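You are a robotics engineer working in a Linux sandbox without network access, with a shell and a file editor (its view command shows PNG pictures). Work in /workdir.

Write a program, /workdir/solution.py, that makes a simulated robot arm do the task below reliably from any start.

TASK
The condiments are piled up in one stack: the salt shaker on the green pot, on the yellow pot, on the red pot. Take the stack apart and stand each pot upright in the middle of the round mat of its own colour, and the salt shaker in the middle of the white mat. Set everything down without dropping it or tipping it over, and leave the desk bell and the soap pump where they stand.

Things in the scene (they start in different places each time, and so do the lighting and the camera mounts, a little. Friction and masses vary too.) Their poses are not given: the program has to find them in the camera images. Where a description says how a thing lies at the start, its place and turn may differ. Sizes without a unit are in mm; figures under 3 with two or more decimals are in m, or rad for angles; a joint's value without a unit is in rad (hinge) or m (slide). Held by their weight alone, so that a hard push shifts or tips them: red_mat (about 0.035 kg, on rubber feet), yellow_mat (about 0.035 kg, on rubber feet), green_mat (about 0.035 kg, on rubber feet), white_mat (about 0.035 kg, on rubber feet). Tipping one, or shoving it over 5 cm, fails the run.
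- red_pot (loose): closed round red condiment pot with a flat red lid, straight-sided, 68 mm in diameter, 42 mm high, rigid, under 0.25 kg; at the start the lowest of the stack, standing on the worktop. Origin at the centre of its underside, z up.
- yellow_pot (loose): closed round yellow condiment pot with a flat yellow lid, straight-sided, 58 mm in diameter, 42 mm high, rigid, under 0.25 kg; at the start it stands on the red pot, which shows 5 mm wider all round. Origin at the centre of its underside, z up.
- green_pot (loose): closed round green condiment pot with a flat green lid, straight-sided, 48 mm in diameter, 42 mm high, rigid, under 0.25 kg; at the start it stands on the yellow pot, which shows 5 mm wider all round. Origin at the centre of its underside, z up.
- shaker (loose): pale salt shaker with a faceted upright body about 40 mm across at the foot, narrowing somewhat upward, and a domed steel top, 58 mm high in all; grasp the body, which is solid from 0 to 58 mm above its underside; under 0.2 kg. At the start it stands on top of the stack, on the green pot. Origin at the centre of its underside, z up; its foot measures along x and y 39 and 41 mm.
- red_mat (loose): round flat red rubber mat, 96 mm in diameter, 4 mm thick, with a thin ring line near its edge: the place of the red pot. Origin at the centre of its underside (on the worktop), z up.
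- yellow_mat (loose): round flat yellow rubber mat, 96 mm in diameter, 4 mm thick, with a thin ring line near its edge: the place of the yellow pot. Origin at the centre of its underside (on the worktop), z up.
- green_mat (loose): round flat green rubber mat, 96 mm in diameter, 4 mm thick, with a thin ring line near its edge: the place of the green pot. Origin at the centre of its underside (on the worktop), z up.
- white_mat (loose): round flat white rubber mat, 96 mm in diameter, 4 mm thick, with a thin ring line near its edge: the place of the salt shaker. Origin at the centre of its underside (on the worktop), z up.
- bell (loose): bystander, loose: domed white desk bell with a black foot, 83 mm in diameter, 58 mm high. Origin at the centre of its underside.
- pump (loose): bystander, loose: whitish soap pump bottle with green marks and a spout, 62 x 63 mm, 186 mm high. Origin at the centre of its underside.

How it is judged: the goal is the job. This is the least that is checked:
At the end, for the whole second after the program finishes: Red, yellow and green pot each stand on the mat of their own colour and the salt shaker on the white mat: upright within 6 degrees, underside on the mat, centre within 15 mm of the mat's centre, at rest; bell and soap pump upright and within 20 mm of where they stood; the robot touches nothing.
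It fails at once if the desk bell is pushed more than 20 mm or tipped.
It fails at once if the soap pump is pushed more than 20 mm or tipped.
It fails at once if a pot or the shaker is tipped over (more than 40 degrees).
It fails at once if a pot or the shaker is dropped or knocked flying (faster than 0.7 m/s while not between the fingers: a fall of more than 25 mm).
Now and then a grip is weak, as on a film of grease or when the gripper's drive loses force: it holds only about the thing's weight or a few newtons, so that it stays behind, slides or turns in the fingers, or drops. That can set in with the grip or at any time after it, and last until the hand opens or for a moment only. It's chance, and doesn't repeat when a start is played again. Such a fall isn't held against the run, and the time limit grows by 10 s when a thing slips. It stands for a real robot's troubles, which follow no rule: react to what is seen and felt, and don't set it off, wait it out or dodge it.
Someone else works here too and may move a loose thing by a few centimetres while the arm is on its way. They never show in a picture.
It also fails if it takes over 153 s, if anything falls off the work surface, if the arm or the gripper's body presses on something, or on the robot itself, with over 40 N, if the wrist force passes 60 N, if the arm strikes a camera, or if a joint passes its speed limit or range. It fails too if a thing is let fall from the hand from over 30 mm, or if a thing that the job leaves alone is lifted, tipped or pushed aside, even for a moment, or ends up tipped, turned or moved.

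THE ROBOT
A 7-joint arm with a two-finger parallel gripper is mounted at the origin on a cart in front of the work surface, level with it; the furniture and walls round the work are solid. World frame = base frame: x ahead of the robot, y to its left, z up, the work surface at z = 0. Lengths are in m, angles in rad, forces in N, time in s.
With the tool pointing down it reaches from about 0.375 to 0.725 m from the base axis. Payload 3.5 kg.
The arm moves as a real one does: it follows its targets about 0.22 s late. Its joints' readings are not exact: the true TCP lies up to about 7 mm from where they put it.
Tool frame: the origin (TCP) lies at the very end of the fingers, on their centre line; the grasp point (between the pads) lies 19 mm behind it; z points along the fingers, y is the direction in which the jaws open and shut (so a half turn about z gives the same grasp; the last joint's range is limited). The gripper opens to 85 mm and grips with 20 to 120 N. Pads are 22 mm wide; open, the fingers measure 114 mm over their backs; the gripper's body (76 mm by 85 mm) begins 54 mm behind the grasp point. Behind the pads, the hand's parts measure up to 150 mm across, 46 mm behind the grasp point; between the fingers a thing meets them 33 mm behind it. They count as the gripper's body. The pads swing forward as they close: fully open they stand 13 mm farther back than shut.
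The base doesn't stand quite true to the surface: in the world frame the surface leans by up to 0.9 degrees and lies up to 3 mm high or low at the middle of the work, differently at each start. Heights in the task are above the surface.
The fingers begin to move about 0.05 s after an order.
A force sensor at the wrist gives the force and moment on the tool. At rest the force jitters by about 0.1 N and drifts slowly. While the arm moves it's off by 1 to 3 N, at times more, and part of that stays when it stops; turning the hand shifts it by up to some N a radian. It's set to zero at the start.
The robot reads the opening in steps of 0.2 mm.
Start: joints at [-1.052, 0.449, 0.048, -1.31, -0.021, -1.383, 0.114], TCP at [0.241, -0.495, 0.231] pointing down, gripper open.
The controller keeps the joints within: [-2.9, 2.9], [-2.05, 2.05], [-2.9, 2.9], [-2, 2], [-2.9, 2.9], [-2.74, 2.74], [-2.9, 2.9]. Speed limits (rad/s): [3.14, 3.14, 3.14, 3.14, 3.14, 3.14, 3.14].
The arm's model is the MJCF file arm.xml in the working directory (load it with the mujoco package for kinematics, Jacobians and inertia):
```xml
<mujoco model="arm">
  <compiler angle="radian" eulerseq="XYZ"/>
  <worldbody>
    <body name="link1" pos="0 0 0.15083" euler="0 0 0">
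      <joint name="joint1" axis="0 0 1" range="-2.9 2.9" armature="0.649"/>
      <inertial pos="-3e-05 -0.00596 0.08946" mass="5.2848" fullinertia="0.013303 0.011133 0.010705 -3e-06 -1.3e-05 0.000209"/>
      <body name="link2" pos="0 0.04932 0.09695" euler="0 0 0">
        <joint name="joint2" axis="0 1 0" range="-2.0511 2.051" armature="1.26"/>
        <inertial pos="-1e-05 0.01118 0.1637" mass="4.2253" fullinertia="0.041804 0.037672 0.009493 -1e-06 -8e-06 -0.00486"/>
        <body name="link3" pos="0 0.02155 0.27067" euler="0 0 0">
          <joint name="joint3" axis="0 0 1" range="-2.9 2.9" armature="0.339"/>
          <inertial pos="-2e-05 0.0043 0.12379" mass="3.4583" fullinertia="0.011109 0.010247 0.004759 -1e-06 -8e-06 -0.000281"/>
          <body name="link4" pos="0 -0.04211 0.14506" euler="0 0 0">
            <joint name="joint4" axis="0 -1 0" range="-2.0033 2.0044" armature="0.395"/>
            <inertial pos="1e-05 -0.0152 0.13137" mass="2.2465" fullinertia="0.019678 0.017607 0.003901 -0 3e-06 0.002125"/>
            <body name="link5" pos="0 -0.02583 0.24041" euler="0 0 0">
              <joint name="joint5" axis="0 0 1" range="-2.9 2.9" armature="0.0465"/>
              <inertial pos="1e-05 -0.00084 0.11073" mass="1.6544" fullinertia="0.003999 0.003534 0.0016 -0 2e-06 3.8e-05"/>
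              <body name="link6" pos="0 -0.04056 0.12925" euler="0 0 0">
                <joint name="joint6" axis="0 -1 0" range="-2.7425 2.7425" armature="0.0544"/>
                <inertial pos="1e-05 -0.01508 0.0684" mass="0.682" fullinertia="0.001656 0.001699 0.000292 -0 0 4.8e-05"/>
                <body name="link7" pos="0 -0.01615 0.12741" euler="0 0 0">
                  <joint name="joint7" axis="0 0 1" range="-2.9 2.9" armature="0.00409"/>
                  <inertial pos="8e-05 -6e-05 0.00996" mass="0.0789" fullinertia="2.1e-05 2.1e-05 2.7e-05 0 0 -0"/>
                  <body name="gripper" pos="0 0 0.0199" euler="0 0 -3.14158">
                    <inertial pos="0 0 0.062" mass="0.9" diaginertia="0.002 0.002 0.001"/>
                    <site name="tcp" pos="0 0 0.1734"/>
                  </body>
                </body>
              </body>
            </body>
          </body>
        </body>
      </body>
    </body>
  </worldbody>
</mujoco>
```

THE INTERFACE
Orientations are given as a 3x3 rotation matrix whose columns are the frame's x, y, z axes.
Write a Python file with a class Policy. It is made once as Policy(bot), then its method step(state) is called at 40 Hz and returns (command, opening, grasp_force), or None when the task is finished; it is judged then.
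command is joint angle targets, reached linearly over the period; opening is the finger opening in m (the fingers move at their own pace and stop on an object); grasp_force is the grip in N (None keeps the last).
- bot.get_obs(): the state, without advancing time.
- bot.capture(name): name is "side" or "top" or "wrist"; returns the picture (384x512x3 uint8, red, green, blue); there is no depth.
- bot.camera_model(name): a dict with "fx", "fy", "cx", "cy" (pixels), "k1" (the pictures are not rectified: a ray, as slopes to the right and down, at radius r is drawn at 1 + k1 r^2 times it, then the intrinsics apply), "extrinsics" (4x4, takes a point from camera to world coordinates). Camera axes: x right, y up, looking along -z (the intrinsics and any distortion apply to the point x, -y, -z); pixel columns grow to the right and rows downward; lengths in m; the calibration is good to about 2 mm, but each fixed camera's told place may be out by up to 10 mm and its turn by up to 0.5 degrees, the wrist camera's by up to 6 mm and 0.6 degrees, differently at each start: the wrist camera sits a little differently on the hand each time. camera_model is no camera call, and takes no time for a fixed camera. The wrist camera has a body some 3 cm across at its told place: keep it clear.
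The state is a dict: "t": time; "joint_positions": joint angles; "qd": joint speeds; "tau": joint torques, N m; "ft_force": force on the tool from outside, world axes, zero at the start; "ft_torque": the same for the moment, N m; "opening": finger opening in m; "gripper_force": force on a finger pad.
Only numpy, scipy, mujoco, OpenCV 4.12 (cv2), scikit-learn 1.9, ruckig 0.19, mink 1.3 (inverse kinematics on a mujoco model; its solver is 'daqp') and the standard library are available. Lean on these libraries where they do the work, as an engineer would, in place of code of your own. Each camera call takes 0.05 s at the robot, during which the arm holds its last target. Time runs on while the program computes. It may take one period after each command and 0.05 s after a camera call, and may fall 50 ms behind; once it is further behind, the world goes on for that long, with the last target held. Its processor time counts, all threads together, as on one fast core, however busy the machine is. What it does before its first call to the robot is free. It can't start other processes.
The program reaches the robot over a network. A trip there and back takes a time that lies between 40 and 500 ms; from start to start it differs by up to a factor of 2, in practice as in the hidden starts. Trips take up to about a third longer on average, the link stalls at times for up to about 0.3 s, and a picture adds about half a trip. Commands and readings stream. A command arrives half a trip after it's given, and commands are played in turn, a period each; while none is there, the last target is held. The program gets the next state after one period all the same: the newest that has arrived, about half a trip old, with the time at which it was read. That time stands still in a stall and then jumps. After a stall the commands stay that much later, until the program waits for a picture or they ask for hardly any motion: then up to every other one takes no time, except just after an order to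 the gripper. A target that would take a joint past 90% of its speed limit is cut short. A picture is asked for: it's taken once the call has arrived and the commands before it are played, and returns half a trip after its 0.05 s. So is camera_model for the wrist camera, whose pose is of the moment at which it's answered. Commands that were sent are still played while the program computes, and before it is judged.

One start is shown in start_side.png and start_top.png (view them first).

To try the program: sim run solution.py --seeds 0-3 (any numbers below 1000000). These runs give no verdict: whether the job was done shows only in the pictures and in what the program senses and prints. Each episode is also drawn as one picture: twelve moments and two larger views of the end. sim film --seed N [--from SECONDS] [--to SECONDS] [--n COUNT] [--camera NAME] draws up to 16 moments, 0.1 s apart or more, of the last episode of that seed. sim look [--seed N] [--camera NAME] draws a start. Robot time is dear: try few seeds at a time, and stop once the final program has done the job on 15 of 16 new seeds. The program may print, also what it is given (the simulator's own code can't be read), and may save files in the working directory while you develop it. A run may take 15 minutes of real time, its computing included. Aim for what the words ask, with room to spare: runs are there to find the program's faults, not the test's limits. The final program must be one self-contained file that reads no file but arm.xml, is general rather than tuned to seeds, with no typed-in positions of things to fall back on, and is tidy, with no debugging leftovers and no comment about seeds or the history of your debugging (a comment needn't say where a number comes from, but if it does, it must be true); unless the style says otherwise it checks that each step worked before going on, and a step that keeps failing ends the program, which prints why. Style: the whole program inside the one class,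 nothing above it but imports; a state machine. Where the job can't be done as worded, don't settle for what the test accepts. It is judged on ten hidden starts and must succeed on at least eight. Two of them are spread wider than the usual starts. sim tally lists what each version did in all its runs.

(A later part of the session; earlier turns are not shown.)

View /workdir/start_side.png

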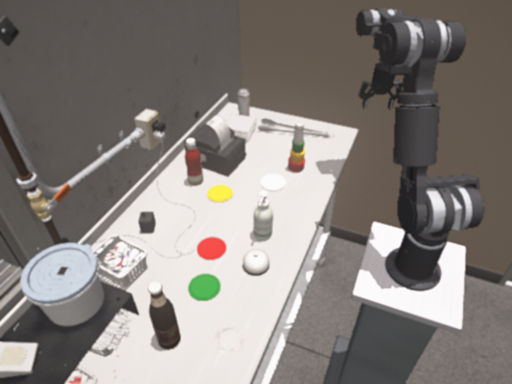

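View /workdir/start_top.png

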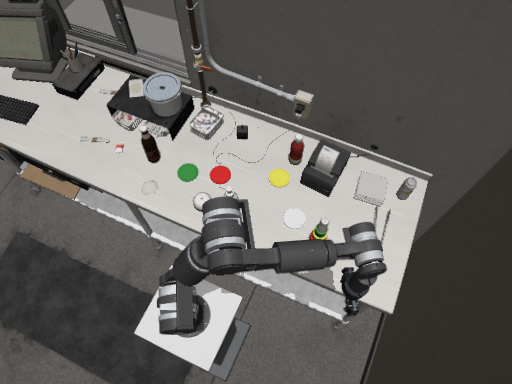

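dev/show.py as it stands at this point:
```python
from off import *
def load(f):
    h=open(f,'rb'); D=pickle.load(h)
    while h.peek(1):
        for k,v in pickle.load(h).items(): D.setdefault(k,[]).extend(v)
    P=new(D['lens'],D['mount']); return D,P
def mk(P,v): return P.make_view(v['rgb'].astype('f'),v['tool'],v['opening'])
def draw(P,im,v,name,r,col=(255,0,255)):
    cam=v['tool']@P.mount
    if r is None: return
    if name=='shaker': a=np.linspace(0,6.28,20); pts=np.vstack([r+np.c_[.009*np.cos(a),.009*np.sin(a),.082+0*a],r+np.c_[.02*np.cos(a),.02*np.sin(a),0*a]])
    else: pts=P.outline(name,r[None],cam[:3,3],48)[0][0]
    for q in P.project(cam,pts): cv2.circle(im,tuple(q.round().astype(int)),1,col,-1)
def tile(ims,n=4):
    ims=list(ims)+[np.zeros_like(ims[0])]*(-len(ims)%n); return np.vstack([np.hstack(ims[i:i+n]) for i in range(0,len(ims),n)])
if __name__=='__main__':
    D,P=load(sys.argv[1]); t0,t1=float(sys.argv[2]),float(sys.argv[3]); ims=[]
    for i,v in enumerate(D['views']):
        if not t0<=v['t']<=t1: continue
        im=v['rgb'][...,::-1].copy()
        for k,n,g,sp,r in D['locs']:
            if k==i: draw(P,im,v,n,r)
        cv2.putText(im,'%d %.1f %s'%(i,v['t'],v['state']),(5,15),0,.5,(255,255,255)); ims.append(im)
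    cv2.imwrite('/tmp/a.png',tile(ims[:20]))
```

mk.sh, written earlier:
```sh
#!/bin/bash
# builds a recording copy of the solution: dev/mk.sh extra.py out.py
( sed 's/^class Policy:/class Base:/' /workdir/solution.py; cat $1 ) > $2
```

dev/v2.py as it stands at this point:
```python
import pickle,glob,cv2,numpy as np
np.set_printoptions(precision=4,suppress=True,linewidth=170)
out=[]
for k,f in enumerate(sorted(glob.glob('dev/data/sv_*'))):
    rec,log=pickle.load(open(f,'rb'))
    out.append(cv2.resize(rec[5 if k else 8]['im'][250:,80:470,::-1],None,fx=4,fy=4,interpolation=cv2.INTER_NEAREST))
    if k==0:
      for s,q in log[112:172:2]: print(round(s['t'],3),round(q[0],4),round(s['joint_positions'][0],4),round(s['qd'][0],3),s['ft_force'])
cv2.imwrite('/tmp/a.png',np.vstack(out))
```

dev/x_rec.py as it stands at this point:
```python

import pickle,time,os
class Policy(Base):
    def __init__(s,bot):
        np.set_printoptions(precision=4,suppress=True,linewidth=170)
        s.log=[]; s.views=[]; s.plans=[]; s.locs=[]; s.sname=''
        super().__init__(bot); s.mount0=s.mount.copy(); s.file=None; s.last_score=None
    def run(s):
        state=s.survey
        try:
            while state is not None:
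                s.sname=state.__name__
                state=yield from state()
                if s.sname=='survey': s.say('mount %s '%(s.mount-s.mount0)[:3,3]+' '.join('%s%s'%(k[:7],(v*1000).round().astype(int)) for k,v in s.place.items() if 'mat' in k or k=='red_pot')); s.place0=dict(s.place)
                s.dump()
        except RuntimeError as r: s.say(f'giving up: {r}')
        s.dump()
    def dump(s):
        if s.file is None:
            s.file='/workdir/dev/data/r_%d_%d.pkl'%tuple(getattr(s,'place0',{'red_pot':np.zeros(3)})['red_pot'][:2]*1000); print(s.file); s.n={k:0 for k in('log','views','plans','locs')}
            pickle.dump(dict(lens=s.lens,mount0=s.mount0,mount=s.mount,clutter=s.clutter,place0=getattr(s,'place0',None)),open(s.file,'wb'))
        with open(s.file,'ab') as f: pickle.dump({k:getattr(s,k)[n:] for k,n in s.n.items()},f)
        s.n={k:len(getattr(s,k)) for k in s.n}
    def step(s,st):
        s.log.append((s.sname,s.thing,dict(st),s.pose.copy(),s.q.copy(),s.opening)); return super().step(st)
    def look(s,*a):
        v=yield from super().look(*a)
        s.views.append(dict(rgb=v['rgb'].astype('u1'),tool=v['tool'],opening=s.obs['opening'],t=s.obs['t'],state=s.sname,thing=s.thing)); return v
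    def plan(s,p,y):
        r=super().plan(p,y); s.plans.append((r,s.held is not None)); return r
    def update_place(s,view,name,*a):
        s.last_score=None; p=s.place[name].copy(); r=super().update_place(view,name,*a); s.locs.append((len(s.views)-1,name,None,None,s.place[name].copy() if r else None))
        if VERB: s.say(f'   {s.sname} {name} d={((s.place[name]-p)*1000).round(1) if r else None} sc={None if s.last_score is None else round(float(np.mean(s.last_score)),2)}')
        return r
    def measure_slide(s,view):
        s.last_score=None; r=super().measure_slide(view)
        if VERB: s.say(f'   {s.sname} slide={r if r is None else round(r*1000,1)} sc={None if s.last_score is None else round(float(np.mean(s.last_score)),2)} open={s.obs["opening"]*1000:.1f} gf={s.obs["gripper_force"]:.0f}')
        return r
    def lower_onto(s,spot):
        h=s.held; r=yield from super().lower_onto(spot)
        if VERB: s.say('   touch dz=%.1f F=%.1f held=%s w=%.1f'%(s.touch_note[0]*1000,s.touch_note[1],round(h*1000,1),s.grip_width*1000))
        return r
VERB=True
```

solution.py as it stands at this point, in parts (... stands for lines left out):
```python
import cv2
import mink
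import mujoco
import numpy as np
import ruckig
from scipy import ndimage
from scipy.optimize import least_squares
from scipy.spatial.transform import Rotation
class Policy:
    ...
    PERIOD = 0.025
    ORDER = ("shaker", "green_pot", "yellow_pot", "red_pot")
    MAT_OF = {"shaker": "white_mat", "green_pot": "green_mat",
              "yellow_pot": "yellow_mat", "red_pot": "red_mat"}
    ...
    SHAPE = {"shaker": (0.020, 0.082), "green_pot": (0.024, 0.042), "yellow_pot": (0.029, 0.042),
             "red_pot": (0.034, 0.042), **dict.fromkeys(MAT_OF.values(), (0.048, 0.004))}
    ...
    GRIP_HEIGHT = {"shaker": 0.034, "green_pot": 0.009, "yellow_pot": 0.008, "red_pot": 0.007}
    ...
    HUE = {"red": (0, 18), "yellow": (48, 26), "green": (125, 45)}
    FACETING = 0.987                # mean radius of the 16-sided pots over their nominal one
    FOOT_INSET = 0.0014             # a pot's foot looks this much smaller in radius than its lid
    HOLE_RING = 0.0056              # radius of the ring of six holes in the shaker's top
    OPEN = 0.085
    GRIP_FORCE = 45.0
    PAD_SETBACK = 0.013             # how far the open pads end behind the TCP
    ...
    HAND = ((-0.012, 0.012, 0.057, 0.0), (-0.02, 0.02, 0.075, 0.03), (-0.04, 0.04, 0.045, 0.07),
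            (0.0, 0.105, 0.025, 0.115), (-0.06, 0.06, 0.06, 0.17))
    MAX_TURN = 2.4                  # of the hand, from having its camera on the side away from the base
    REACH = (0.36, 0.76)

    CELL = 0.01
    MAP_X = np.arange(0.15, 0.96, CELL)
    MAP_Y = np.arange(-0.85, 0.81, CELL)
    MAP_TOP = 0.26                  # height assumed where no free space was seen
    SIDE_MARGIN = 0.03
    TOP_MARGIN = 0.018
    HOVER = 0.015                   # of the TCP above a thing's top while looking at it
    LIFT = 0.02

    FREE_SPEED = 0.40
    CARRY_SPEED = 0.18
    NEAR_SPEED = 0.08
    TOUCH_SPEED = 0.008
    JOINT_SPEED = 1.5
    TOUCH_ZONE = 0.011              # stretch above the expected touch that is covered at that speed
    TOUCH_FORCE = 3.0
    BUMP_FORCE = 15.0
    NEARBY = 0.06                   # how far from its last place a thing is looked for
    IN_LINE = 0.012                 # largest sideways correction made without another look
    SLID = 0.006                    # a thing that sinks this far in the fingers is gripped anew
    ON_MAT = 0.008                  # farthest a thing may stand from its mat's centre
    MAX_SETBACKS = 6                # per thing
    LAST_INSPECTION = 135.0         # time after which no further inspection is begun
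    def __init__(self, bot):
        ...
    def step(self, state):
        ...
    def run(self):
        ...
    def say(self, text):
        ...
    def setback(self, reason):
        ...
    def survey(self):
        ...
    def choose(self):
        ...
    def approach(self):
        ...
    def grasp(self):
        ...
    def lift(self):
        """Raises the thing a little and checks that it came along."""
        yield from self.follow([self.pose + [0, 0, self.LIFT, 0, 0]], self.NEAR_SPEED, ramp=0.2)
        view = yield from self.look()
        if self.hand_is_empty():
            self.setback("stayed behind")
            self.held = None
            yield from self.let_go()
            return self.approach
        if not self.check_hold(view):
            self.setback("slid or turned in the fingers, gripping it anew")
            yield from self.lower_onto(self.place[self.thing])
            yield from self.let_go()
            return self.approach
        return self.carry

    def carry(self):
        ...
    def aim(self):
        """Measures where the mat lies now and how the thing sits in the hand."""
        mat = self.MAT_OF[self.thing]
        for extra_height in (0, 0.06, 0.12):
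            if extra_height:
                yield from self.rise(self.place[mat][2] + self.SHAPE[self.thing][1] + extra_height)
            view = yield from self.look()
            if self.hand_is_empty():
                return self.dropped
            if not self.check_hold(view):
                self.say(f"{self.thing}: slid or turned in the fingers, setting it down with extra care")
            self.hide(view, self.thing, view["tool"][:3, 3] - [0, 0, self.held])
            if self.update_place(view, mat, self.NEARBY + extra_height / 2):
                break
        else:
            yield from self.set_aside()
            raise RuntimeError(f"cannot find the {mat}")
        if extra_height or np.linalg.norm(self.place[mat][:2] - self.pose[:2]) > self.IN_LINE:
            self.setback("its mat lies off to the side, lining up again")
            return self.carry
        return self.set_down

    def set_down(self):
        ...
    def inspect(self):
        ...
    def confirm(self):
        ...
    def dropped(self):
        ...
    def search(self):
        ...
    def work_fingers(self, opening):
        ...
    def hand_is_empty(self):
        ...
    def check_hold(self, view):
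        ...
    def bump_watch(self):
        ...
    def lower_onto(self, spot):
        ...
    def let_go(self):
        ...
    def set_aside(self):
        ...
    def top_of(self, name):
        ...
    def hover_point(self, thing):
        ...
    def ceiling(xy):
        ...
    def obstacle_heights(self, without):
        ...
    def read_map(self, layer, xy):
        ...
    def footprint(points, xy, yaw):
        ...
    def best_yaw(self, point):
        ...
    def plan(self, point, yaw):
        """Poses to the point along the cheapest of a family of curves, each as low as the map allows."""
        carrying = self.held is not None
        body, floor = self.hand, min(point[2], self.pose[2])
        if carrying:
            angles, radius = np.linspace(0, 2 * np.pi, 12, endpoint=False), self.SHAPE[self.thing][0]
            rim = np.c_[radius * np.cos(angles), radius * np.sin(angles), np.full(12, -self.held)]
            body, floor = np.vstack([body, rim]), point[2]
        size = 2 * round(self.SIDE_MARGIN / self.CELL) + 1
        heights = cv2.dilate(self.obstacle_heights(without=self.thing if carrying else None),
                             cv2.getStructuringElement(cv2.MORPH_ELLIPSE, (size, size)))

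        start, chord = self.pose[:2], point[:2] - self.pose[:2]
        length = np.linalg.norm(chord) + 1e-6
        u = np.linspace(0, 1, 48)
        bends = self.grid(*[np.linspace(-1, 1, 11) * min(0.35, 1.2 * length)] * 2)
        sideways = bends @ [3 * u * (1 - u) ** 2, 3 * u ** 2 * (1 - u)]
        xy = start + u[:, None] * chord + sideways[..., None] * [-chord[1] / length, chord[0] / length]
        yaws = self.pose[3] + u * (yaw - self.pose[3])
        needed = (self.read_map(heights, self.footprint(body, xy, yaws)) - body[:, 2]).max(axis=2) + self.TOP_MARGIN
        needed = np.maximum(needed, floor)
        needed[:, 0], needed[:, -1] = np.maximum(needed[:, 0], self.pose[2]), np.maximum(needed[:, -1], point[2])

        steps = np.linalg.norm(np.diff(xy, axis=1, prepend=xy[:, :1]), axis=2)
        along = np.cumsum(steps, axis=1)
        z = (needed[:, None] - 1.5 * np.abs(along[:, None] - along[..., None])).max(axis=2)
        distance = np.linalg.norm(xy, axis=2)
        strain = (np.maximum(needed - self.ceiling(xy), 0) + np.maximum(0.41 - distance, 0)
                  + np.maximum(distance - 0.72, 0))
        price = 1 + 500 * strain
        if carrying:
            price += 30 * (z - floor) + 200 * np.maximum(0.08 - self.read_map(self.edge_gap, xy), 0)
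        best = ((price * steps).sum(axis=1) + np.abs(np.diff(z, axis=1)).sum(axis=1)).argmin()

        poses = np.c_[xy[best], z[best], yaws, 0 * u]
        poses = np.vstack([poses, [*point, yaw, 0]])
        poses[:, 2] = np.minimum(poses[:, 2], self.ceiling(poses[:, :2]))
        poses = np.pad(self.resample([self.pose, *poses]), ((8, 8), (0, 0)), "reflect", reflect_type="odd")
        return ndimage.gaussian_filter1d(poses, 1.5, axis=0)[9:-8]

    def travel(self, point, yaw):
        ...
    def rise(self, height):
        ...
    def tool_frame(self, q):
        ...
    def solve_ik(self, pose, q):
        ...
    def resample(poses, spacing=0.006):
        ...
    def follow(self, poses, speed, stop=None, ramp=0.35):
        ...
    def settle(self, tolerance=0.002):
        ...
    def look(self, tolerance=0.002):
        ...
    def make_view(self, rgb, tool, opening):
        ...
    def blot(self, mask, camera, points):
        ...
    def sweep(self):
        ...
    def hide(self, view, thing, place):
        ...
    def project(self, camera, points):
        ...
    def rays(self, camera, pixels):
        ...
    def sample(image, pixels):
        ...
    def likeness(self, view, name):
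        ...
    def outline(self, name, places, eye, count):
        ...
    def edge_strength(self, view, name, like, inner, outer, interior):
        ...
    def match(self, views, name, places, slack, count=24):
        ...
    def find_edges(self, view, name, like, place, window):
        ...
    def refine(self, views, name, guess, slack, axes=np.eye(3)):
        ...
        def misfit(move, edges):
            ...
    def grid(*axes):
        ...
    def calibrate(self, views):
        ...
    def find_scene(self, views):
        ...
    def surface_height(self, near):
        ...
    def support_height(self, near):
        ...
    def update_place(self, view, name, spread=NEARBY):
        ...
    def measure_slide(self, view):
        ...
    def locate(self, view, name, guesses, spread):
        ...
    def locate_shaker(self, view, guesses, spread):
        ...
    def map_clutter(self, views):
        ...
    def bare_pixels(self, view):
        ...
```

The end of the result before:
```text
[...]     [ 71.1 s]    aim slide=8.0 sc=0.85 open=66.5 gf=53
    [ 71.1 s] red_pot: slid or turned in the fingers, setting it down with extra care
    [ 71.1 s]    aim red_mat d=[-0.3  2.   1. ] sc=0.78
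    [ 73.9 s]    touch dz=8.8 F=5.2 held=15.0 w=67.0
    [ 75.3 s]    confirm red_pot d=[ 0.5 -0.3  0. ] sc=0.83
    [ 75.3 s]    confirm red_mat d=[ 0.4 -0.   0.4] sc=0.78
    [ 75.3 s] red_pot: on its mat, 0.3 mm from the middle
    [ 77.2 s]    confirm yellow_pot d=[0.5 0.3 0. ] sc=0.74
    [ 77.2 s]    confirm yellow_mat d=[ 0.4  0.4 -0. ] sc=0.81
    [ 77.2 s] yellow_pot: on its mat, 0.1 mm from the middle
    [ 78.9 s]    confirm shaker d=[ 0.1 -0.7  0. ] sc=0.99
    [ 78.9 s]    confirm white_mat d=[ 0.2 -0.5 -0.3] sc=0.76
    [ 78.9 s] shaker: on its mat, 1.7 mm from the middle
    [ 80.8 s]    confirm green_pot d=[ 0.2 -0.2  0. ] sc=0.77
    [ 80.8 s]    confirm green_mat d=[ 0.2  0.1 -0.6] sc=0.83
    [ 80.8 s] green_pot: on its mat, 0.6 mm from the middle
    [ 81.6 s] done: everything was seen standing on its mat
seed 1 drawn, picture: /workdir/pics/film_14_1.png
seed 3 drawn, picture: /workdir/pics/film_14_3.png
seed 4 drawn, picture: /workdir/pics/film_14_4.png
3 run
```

```bash
cd /workdir; cat > dev/tr.py <<'E'
from show import *
def tr(f,t0,t1,k=1):
    D,P=load(f); print(f)
    for n,th,o,p,q,op in [l for l in D['log'] if t0<=l[2]['t']<=t1][::k]:
        print('%s %.2f zc=%.1f z=%.1f F=%s op=%.1f gf=%.1f'%(n,o['t'],p[2]*1000,P.tool_frame(o['joint_positions'])[2,3]*1000,o['ft_force'].round(1),o['opening']*1000,o['gripper_force']))
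if __name__=='__main__': tr(sys.argv[1],float(sys.argv[2]),float(sys.argv[3]),int(sys.argv[4]))
E
cat > dev/maps.py <<'E'
from show import *
ims=[]
for f in sys.argv[1:]:
    D,P=load(f); P.clutter=D['clutter']; P.place=D['place0']; im=hmap(P)
    for r,c in D['plans']:
        for p in r: cv2.circle(im,px(P,p),2 if c else 1,(0,int(255*min(1,p[2]/.2)),255) if c else (200,200,200),-1)
        if c:
            p=r[-1]; cv2.line(im,px(P,p),px(P,p[:2]+.1*np.array([np.cos(p[3]),np.sin(p[3])])),(255,255,255)); cv2.putText(im,'%d'%(r[len(r)//3:,2].max()*1000),px(P,p),0,.4,(0,255,0))
    cv2.putText(im,f[9:],(5,15),0,.5,(255,255,255)); ims.append(im[:,60:-40])
cv2.imwrite('/tmp/a.png',tile(ims,2))
E
python dev/tr.py dev/data/r_444_-9.pkl 47.3 49.8 2;python dev/tr.py dev/data/r_444_-9.pkl 53.5 55.4 3; python dev/tr.py dev/data/r_636_14.pkl 68.8 71.1 2; python dev/maps.py dev/data/r_* dev/old/r_534_146.pkl
```

View /tmp/a.png

```text
dev/data/r_444_-9.pkl
set_down 47.32 zc=15.5 z=25.2 F=[-0.6  0.1 -1.9] op=57.0 gf=48.1
set_down 47.37 zc=15.4 z=22.5 F=[-0.4  0.3 -1.8] op=57.0 gf=48.1
set_down 47.41 zc=15.4 z=20.7 F=[-0.2  0.4 -1.9] op=57.0 gf=48.1
set_down 47.47 zc=15.4 z=18.8 F=[-0.2  0.1 -1.9] op=57.0 gf=48.1
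set_down 47.52 zc=15.4 z=17.7 F=[-0.1  0.  -1.9] op=57.0 gf=48.1
set_down 47.57 zc=15.4 z=17.0 F=[-0.2 -0.3 -2.2] op=57.0 gf=48.1
set_down 47.61 zc=15.4 z=16.6 F=[-0.4 -0.2 -1.6] op=57.0 gf=48.1
set_down 47.66 zc=15.4 z=16.2 F=[-0.3 -0.2 -1.7] op=57.0 gf=48.1
set_down 47.71 zc=15.2 z=16.0 F=[-0.3  0.  -1.5] op=57.0 gf=48.1
set_down 47.77 zc=14.8 z=15.8 F=[-0.1 -0.  -1.6] op=57.0 gf=48.1
set_down 47.82 zc=14.4 z=15.7 F=[-0.3  0.  -1.5] op=57.0 gf=48.1
set_down 47.87 zc=14.0 z=15.5 F=[-0.1 -0.  -1.6] op=57.0 gf=48.1
set_down 47.92 zc=13.6 z=15.3 F=[-0.1 -0.1 -1.5] op=57.0 gf=48.1
set_down 47.96 zc=13.2 z=15.1 F=[-0.   0.1 -1.5] op=57.0 gf=48.1
set_down 48.01 zc=12.8 z=14.7 F=[-0.4 -0.1 -2. ] op=57.0 gf=48.3
set_down 48.07 zc=12.4 z=14.3 F=[-0.3 -0.2 -1.6] op=57.0 gf=48.3
set_down 48.12 zc=12.0 z=14.0 F=[-0.4 -0.1 -1.6] op=57.7 gf=15.3
set_down 48.16 zc=11.6 z=13.7 F=[-0.4 -0.2 -1.3] op=57.7 gf=13.2
set_down 48.22 zc=11.2 z=13.2 F=[-0.3 -0.  -1.7] op=56.8 gf=49.7
set_down 48.27 zc=10.8 z=12.9 F=[-0.3 -0.1 -1.4] op=56.8 gf=49.7
set_down 48.32 zc=10.4 z=12.5 F=[-0.2  0.  -1.6] op=56.8 gf=49.7
set_down 48.37 zc=10.0 z=12.2 F=[ 0.   0.1 -1.7] op=56.8 gf=49.7
set_down 48.41 zc=9.6 z=11.9 F=[ 0.  -0.  -1.4] op=56.8 gf=49.7
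set_down 48.47 zc=9.2 z=11.4 F=[-0.2  0.3 -1.4] op=56.8 gf=49.7
set_down 48.52 zc=8.8 z=11.0 F=[-0.3  0.2 -1.5] op=56.8 gf=49.7
set_down 48.57 zc=8.4 z=10.6 F=[-0.4  0.  -1.6] op=56.8 gf=49.7
set_down 48.62 zc=8.0 z=10.2 F=[-0.4  0.2 -1.5] op=56.8 gf=49.7
set_down 48.66 zc=7.6 z=9.8 F=[-0.2  0.  -1.5] op=56.8 gf=49.7
set_down 48.72 zc=7.2 z=9.3 F=[-0.5  0.4 -1.6] op=56.8 gf=49.7
set_down 48.76 zc=6.8 z=9.0 F=[-0.3  0.2 -1.6] op=56.8 gf=49.7
set_down 48.82 zc=6.4 z=8.5 F=[-0.2  0.2 -0.1] op=56.8 gf=49.9
set_down 48.86 zc=6.0 z=8.5 F=[-0.   0.2  2.1] op=56.8 gf=50.2
set_down 48.91 zc=8.5 z=8.4 F=[0.3 0.3 4.8] op=56.8 gf=50.5
set_down 48.97 zc=8.5 z=8.3 F=[0.1 0.6 7.9] op=56.8 gf=51.0
set_down 49.02 zc=8.5 z=7.7 F=[-0.3 -0.2 -0.6] op=62.8 gf=0.0
set_down 49.07 zc=8.5 z=7.5 F=[-0.1 -0.  -0.1] op=69.8 gf=0.0
set_down 49.11 zc=8.5 z=7.5 F=[-0.2  0.1 -0.2] op=75.4 gf=0.0
set_down 49.17 zc=8.5 z=7.6 F=[ 0.1  0.1 -0. ] op=83.1 gf=0.0
set_down 49.21 zc=8.5 z=7.5 F=[-0.1  0.1 -0.2] op=84.9 gf=0.0
set_down 49.27 zc=8.9 z=7.5 F=[ 0.  0. -0.] op=85.1 gf=0.0
set_down 49.32 zc=10.6 z=7.6 F=[-0.4 -0.2  0.1] op=85.1 gf=0.0
set_down 49.37 zc=14.1 z=7.6 F=[-0.  0. -0.] op=85.1 gf=0.0
set_down 49.42 zc=19.5 z=7.5 F=[-0.1 -0.2 -0.2] op=85.1 gf=0.0
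set_down 49.47 zc=26.2 z=7.6 F=[ 0.3 -0.1  0.1] op=85.1 gf=0.0
set_down 49.52 zc=33.5 z=8.1 F=[-0.3  0.1 -0.7] op=85.1 gf=0.0
set_down 49.57 zc=40.5 z=10.4 F=[-0.3  0.  -0.6] op=85.1 gf=0.0
set_down 49.62 zc=46.4 z=14.4 F=[-0.5 -0.1 -0.4] op=85.1 gf=0.0
set_down 49.67 zc=50.5 z=19.8 F=[-0.8 -0.3 -0.5] op=85.1 gf=0.0
set_down 49.72 zc=52.6 z=25.8 F=[-0.5 -0.3  0. ] op=85.1 gf=0.0
set_down 49.76 zc=53.3 z=30.9 F=[ 0.  -0.5 -0.2] op=85.1 gf=0.0
dev/data/r_444_-9.pkl
grasp 53.51 zc=0.7 z=11.0 F=[-0.4 -0.5 -0.1] op=85.1 gf=0.0
grasp 53.59 zc=0.7 z=6.7 F=[-0.1 -0.5 -0.5] op=85.1 gf=0.0
grasp 53.67 zc=0.7 z=4.1 F=[-0.4  0.  -0.2] op=85.1 gf=0.0
grasp 53.74 zc=0.7 z=2.6 F=[-0.  -0.3 -0.1] op=85.1 gf=0.0
grasp 53.82 zc=0.7 z=1.8 F=[-0.1 -0.3 -0.1] op=85.1 gf=0.0
grasp 53.89 zc=0.7 z=1.3 F=[-0.2 -0.1 -0.3] op=85.1 gf=0.0
grasp 53.97 zc=0.7 z=1.1 F=[-0.1  0.   0.2] op=84.4 gf=0.0
grasp 54.03 zc=0.7 z=1.0 F=[-0.3 -0.1 -0.2] op=76.2 gf=0.0
grasp 54.12 zc=0.7 z=1.2 F=[-0.6  1.  13.3] op=67.0 gf=50.9
grasp 54.19 zc=0.7 z=1.2 F=[-0.9  1.  17.6] op=67.0 gf=51.8
lift 54.27 zc=0.8 z=1.0 F=[-0.7 -1.   5. ] op=67.0 gf=51.7
lift 54.34 zc=1.8 z=0.9 F=[ 0.4  0.2 -0.3] op=67.4 gf=20.8
lift 54.41 zc=4.8 z=0.8 F=[0.  0.1 0.1] op=67.8 gf=8.3
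lift 54.49 zc=9.4 z=0.8 F=[-0.  -0.1 -0.2] op=67.8 gf=7.5
lift 54.57 zc=14.4 z=1.0 F=[-0.3  0.  -1.1] op=67.8 gf=7.4
lift 54.64 zc=18.4 z=3.0 F=[-0.3  0.3 -1.1] op=67.8 gf=6.9
lift 54.72 zc=20.3 z=6.7 F=[-0.1  0.4 -1.1] op=67.8 gf=6.1
lift 54.79 zc=20.7 z=11.1 F=[-0.1  0.5 -0.5] op=67.8 gf=5.3
lift 54.87 zc=20.7 z=14.8 F=[-0.8 -0.3 -0.5] op=67.6 gf=6.9
lift 54.94 zc=20.7 z=17.3 F=[-0.1 -0.7 -0.6] op=67.6 gf=7.5
lift 55.02 zc=20.7 z=18.8 F=[-0.4 -0.1 -0.6] op=67.6 gf=7.5
lift 55.08 zc=20.7 z=19.5 F=[-0.8 -0.1 -0.9] op=67.6 gf=7.5
lift 55.30 zc=20.7 z=20.5 F=[-0.2 -0.3 -0.7] op=67.6 gf=7.5
lift 55.38 zc=20.7 z=20.6 F=[-0.5 -0.2 -0.8] op=67.6 gf=7.5
dev/data/r_636_14.pkl
carry 68.81 zc=26.0 z=25.6 F=[-0.2  0.  -1.9] op=67.0 gf=50.8
carry 68.86 zc=26.3 z=25.7 F=[ 0.   0.2 -2.1] op=67.0 gf=50.8
carry 68.91 zc=27.3 z=25.8 F=[ 0.   0.2 -2. ] op=67.0 gf=50.8
carry 68.96 zc=29.6 z=25.8 F=[-0.  -0.2 -2. ] op=67.0 gf=50.8
carry 69.01 zc=33.1 z=25.9 F=[-0.   0.2 -2.2] op=67.0 gf=50.8
carry 69.06 zc=37.9 z=26.2 F=[ 0.3 -0.1 -1.9] op=67.0 gf=50.8
carry 69.11 zc=44.0 z=26.8 F=[ 0.3 -0.1 -2.4] op=67.0 gf=50.8
carry 69.16 zc=50.3 z=28.1 F=[ 0.3 -0.3 -2.2] op=67.0 gf=50.8
carry 69.21 zc=53.7 z=30.2 F=[ 0.4 -0.6 -2.6] op=67.0 gf=50.8
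carry 69.26 zc=54.3 z=33.3 F=[ 0.6 -0.4 -2.3] op=67.0 gf=50.8
carry 69.31 zc=54.4 z=37.3 F=[ 0.2  0.2 -2.4] op=67.0 gf=50.8
carry 69.36 zc=54.4 z=42.4 F=[ 0.9  0.1 -1.5] op=67.0 gf=50.8
carry 69.41 zc=54.4 z=46.7 F=[ 2.1 -0.  -1.3] op=67.0 gf=50.9
carry 69.46 zc=54.4 z=49.6 F=[ 0.5  1.1 -1.7] op=67.0 gf=50.9
carry 69.50 zc=54.4 z=51.2 F=[ 0.3  0.1 -1.8] op=67.0 gf=50.9
carry 69.56 zc=54.4 z=53.0 F=[ 0.  -0.7 -2. ] op=67.0 gf=50.8
carry 69.61 zc=54.4 z=54.0 F=[ 0.8 -0.9 -1.9] op=67.0 gf=50.8
carry 69.65 zc=54.4 z=54.6 F=[ 1.  -0.7 -1.8] op=67.0 gf=50.8
carry 69.71 zc=54.4 z=55.1 F=[ 0.5 -0.6 -2.4] op=67.0 gf=50.8
carry 69.76 zc=54.4 z=55.4 F=[ 1.   0.4 -1.9] op=67.0 gf=50.8
carry 69.81 zc=54.4 z=55.7 F=[ 0.  -0.1 -2. ] op=67.0 gf=50.8
carry 69.86 zc=54.4 z=55.8 F=[ 0.1 -0.4 -2.4] op=67.0 gf=50.8
carry 69.90 zc=54.4 z=55.9 F=[-0.1  0.2 -2.3] op=67.0 gf=50.8
carry 69.96 zc=54.4 z=56.0 F=[-0.3 -0.4 -1.7] op=67.0 gf=50.8
carry 70.01 zc=54.4 z=56.0 F=[ 0.2 -0.9 -2. ] op=67.0 gf=50.7
carry 70.06 zc=54.4 z=56.0 F=[ 0.2 -0.3 -2.2] op=67.0 gf=50.7
carry 70.11 zc=54.4 z=56.0 F=[ 0.2 -0.4 -2.6] op=67.0 gf=50.7
carry 70.16 zc=54.4 z=56.1 F=[ 0.  -0.2 -2.8] op=67.0 gf=51.0
carry 70.21 zc=54.4 z=56.1 F=[-0.4 -0.7 -2. ] op=67.0 gf=51.1
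carry 70.26 zc=54.4 z=56.1 F=[-0.4 -1.  -1.8] op=67.4 gf=19.4
carry 70.31 zc=54.4 z=56.1 F=[ 0.1 -0.6 -1.6] op=67.6 gf=14.8
carry 70.36 zc=54.4 z=56.1 F=[ 0.2 -1.  -5.4] op=66.5 gf=53.7
carry 70.41 zc=54.4 z=56.1 F=[ 0.4 -0.5 -1.7] op=66.5 gf=52.8
carry 70.42 zc=54.4 z=56.1 F=[ 0.1 -0.4 -2.1] op=66.5 gf=52.8
carry 70.42 zc=54.4 z=56.1 F=[ 0.1 -0.4 -2.1] op=66.5 gf=52.8
aim 70.42 zc=54.4 z=56.1 F=[ 0.1 -0.4 -2.1] op=66.5 gf=52.8
aim 70.42 zc=54.4 z=56.1 F=[ 0.1 -0.4 -2.1] op=66.5 gf=52.8
aim 70.66 zc=54.4 z=55.3 F=[-0.1 -0.7 -1.9] op=66.5 gf=52.8
aim 70.70 zc=54.4 z=55.1 F=[ 0.1 -0.1 -2.1] op=66.5 gf=52.8
aim 70.76 zc=54.4 z=54.9 F=[ 0.2 -0.6 -1.3] op=66.5 gf=52.8
aim 70.81 zc=54.4 z=54.8 F=[ 0.  -0.2 -1.7] op=66.5 gf=52.8
aim 70.86 zc=54.4 z=54.7 F=[ 0.3  0.1 -1.8] op=66.5 gf=52.8
aim 70.91 zc=54.4 z=54.6 F=[ 0.2  0.1 -2.1] op=66.5 gf=52.8
```

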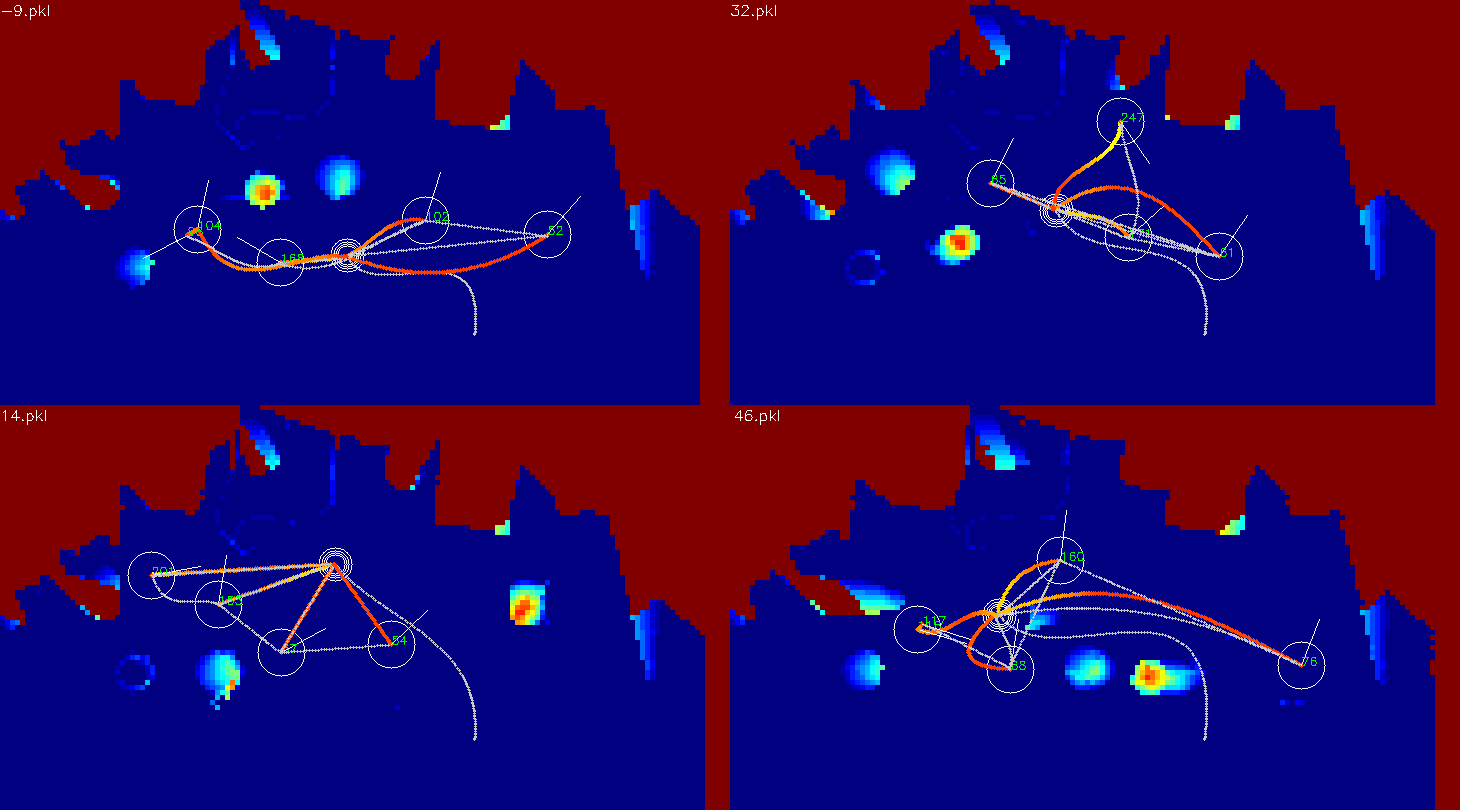

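```bash
cd /workdir; cat > dev/ed.py <<'E'
class Ed:
    def __init__(s,f='/workdir/solution.py'): s.f=f; s.s=open(f).read()
    def rep(s,a,b):
        assert a in s.s,a
        s.s=s.s.replace(a,b)
    def between(s,a,b,new):
        i=s.s.index(a); j=s.s.index(b,i); s.s=s.s[:i]+new+s.s[j:]
    def save(s): open(s.f,'w').write(s.s)
E
cd dev; python - <<'E'
from ed import Ed
e=Ed()
e.between("        size = 2 * round(self.SIDE_MARGIN","        start, chord",'''        heights = self.obstacle_heights(without=self.thing if carrying else None)

''')
e.rep('''        needed = (self.read_map(heights, self.footprint(body, xy, yaws)) - body[:, 2]).max(axis=2) + self.TOP_MARGIN
        needed = np.maximum(needed, floor)
''','''        covered = self.footprint(body, xy, yaws)
        from_ends = np.minimum(np.linalg.norm(xy - start, axis=2), np.linalg.norm(xy - point[:2], axis=2))
        needed = np.full(from_ends.shape, floor)
        for margin, beyond in self.SIDE_MARGINS:
            disc = cv2.getStructuringElement(cv2.MORPH_ELLIPSE, (2 * round(margin / self.CELL) + 1,) * 2)
            clear = (self.read_map(cv2.dilate(heights, disc), covered) - body[:, 2]).max(axis=2) + self.TOP_MARGIN
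            needed = np.where(from_ends >= beyond, np.maximum(needed, clear), needed)
''')
e.rep("yaws = self.pose[3] + u * (yaw - self.pose[3])","yaws = self.pose[3] + u * u * (3 - 2 * u) * (yaw - self.pose[3])")
e.rep('''    SIDE_MARGIN = 0.03
''','''    # Room kept beside obstacles, and from how far off a path's ends, where the hand is slow, it applies.
    SIDE_MARGINS = ((0.01, 0.0), (0.02, 0.025), (0.03, 0.055))
''')
e.rep('''        if not self.check_hold(view):
            self.setback("slid or turned in the fingers, gripping it anew")''','''        if not self.check_hold(view) or self.obs["gripper_force"] < self.GRIP_FORCE / 2:
            self.setback("not held firmly, gripping it anew")''')
e.save()
e=Ed('x_rec.py'); e.rep("VERB=True","VERB=False"); e.rep("if VERB: s.say('   touch","if VERB or abs(s.touch_note[0])>.003 or s.touch_note[1]<3: s.say('   touch")
e.rep("if VERB: s.say(f'   {s.sname} {name}","if VERB or not r or np.abs(s.place[name]-p).max()>.008 or np.mean(s.last_score)<.5 and s.thing!='shaker' or 'mat' in name and s.last_score<.6: s.say(f'   {s.sname} {name}")
e.rep("if VERB: s.say(f'   {s.sname} slide","if VERB or r is None or abs(r)>.0045: s.say(f'   {s.sname} slide")
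e.save()
E
cd ..; dev/mk.sh dev/x_rec.py dev/t.py; sim run dev/t.py --seeds 5-10 | grep -v "on its mat, [012]\.\|drawn"
```

```text
seed 5: ran (101.06 s, 3.77 s of it while the program computed)
  peaks (forces smoothed over 0.04 s; joint_speed as a share of its limit): {'wrist_N': 10.83, 'joint_speed': 0.49}
  printed:
    [ 11.9 s] mount [-0.0027 -0.0019 -0.0038] white_m[ 698 -132   -7] green_m[541  11  -6] yellow_[639 305   0] red_mat[401 262  -2] red_pot[ 630 -358   -6]
    /workdir/dev/data/r_630_-357.pkl
    [ 49.8 s]    lift slide=18.0 sc=0.86 open=57.5 gf=13
    [ 49.8 s] yellow_pot: not held firmly, gripping it anew
    [ 53.4 s]    touch dz=-5.1 F=2.4 held=26.0 w=57.0
    [ 99.7 s] done: everything was seen standing on its mat
seed 6: ran (81.95 s, 3.63 s of it while the program computed)
  peaks (forces smoothed over 0.04 s; joint_speed as a share of its limit): {'wrist_N': 14.96, 'joint_speed': 0.48}
  printed:
    [ 11.8 s] mount [ 0.0012 -0.0023  0.0034] white_m[625 360  -3] green_m[614  67  -1] yellow_[526 244   0] red_mat[457 106   2] red_pot[522 -70   0]
    /workdir/dev/data/r_522_-69.pkl
    [ 46.4 s]    lift slide=18.0 sc=0.75 open=57.5 gf=12
    [ 46.4 s] yellow_pot: not held firmly, gripping it anew
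    [ 50.1 s]    touch dz=-4.1 F=2.3 held=26.0 w=57.0
    [ 80.6 s] done: everything was seen standing on its mat
seed 7: ran (92.21 s, 3.67 s of it while the program computed)
  peaks (forces smoothed over 0.04 s; joint_speed as a share of its limit): {'wrist_N': 14.21, 'joint_speed': 0.48}
  printed:
    [ 11.9 s] mount [0.0014 0.0012 0.0004] white_m[600  17  -3] green_m[ 528 -255   -8] yellow_[561 260   2] red_mat[436 275   0] red_pot[ 528 -142   -5]
    /workdir/dev/data/r_528_-141.pkl
    [ 20.3 s]    lift slide=16.0 sc=1.0 open=31.2 gf=5
    [ 20.3 s] shaker: not held firmly, gripping it anew
    [ 23.8 s]    touch dz=-4.9 F=0.9 held=50.0 w=33.1
    [ 29.3 s]    lift slide=18.0 sc=1.01 open=31.4 gf=2
    [ 29.3 s] shaker: not held firmly, gripping it anew
    [ 32.9 s]    touch dz=-4.9 F=0.6 held=52.0 w=32.9
    [ 44.1 s]    touch dz=-3.1 F=4.7 held=34.0 w=32.9
    [ 90.8 s] done: everything was seen standing on its mat
seed 8: ran (81.2 s, 3.96 s of it while the program computed)
  peaks (forces smoothed over 0.04 s; joint_speed as a share of its limit): {'wrist_N': 23.9, 'joint_speed': 0.48}; upsets: ['red_mat was moved 16 mm at 26.1 s']
  printed:
    [ 12.1 s] mount [0.0028 0.0016 0.0004] white_m[511 225  -4] green_m[409 155  -5] yellow_[ 393 -194   -1] red_mat[477  48  -3] red_pot[ 684 -118   -3]
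    /workdir/dev/data/r_684_-117.pkl
    [ 29.1 s]    touch dz=-4.1 F=5.4 held=34.0 w=33.1
    [ 67.5 s]    aim red_mat d=[ 7.4 17.   0.1] sc=0.77
    [ 67.5 s] red_pot: its mat lies off to the side, lining up again
    [ 79.8 s] done: everything was seen standing on its mat
seed 9: ran (31.08 s, 3.6 s of it while the program computed)
  peaks (forces smoothed over 0.04 s; joint_speed as a share of its limit): {'wrist_N': 2.22, 'joint_speed': 0.4}
  printed:
    [ 11.8 s] mount [ 0.0015 -0.003   0.0005] white_m[574  27  -7] green_m[520 279 -10] yellow_[621 353  -9] red_mat[439  50  -8] red_pot[ 468 -100   -8]
    /workdir/dev/data/r_468_-99.pkl
    [ 16.8 s]    approach green_pot d=None sc=0.32
    [ 16.8 s]    approach shaker d=None sc=0.32
    [ 16.8 s] shaker: not where it was last seen
    [ 18.3 s]    search green_pot d=None sc=0.3
    [ 18.3 s]    search shaker d=None sc=0.3
    [ 21.4 s]    approach green_pot d=None sc=0.31
    [ 21.4 s]    approach shaker d=None sc=0.31
    [ 21.4 s] shaker: not where it was last seen
    [ 22.8 s]    search green_pot d=None sc=0.29
    [ 22.8 s]    search shaker d=None sc=0.29
    [ 24.3 s]    search green_pot d=None sc=0.27
    [ 24.3 s]    search shaker d=None sc=0.27
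    [ 26.2 s]    search green_pot d=None sc=0.2
    [ 26.2 s]    search shaker d=None sc=0.2
    [ 27.8 s]    search green_pot d=None sc=0.34
    [ 27.8 s]    search shaker d=None sc=0.34
    [ 29.7 s]    search green_pot d=None sc=0.22
    [ 29.7 s]    search shaker d=None sc=0.22
    [ 29.7 s] giving up: cannot find the shaker standing upright
seed 10: ran (82.53 s, 3.27 s of it while the program computed)
  peaks (forces smoothed over 0.04 s; joint_speed as a share of its limit): {'wrist_N': 12.92, 'joint_speed': 0.48}
  printed:
    [ 11.8 s] mount [ 0.0053  0.0033 -0.0037] white_m[563 365  -2] green_m[474 -62  -4] yellow_[479 148   1] red_mat[690 -59  -3] red_pot[552 242  -1]
    /workdir/dev/data/r_552_242.pkl
    [ 20.8 s]    lift slide=18.0 sc=1.02 open=29.8 gf=29
    [ 20.8 s] shaker: not held firmly, gripping it anew
    [ 21.5 s]    touch dz=19.9 F=4.3 held=52.0 w=32.9
    [ 61.2 s]    lift slide=18.0 sc=0.83 open=67.2 gf=15
    [ 61.2 s] red_pot: not held firmly, gripping it anew
    [ 62.0 s]    touch dz=19.7 F=3.2 held=25.0 w=67.0
    [ 81.2 s] done: everything was seen standing on its mat
6 run
```

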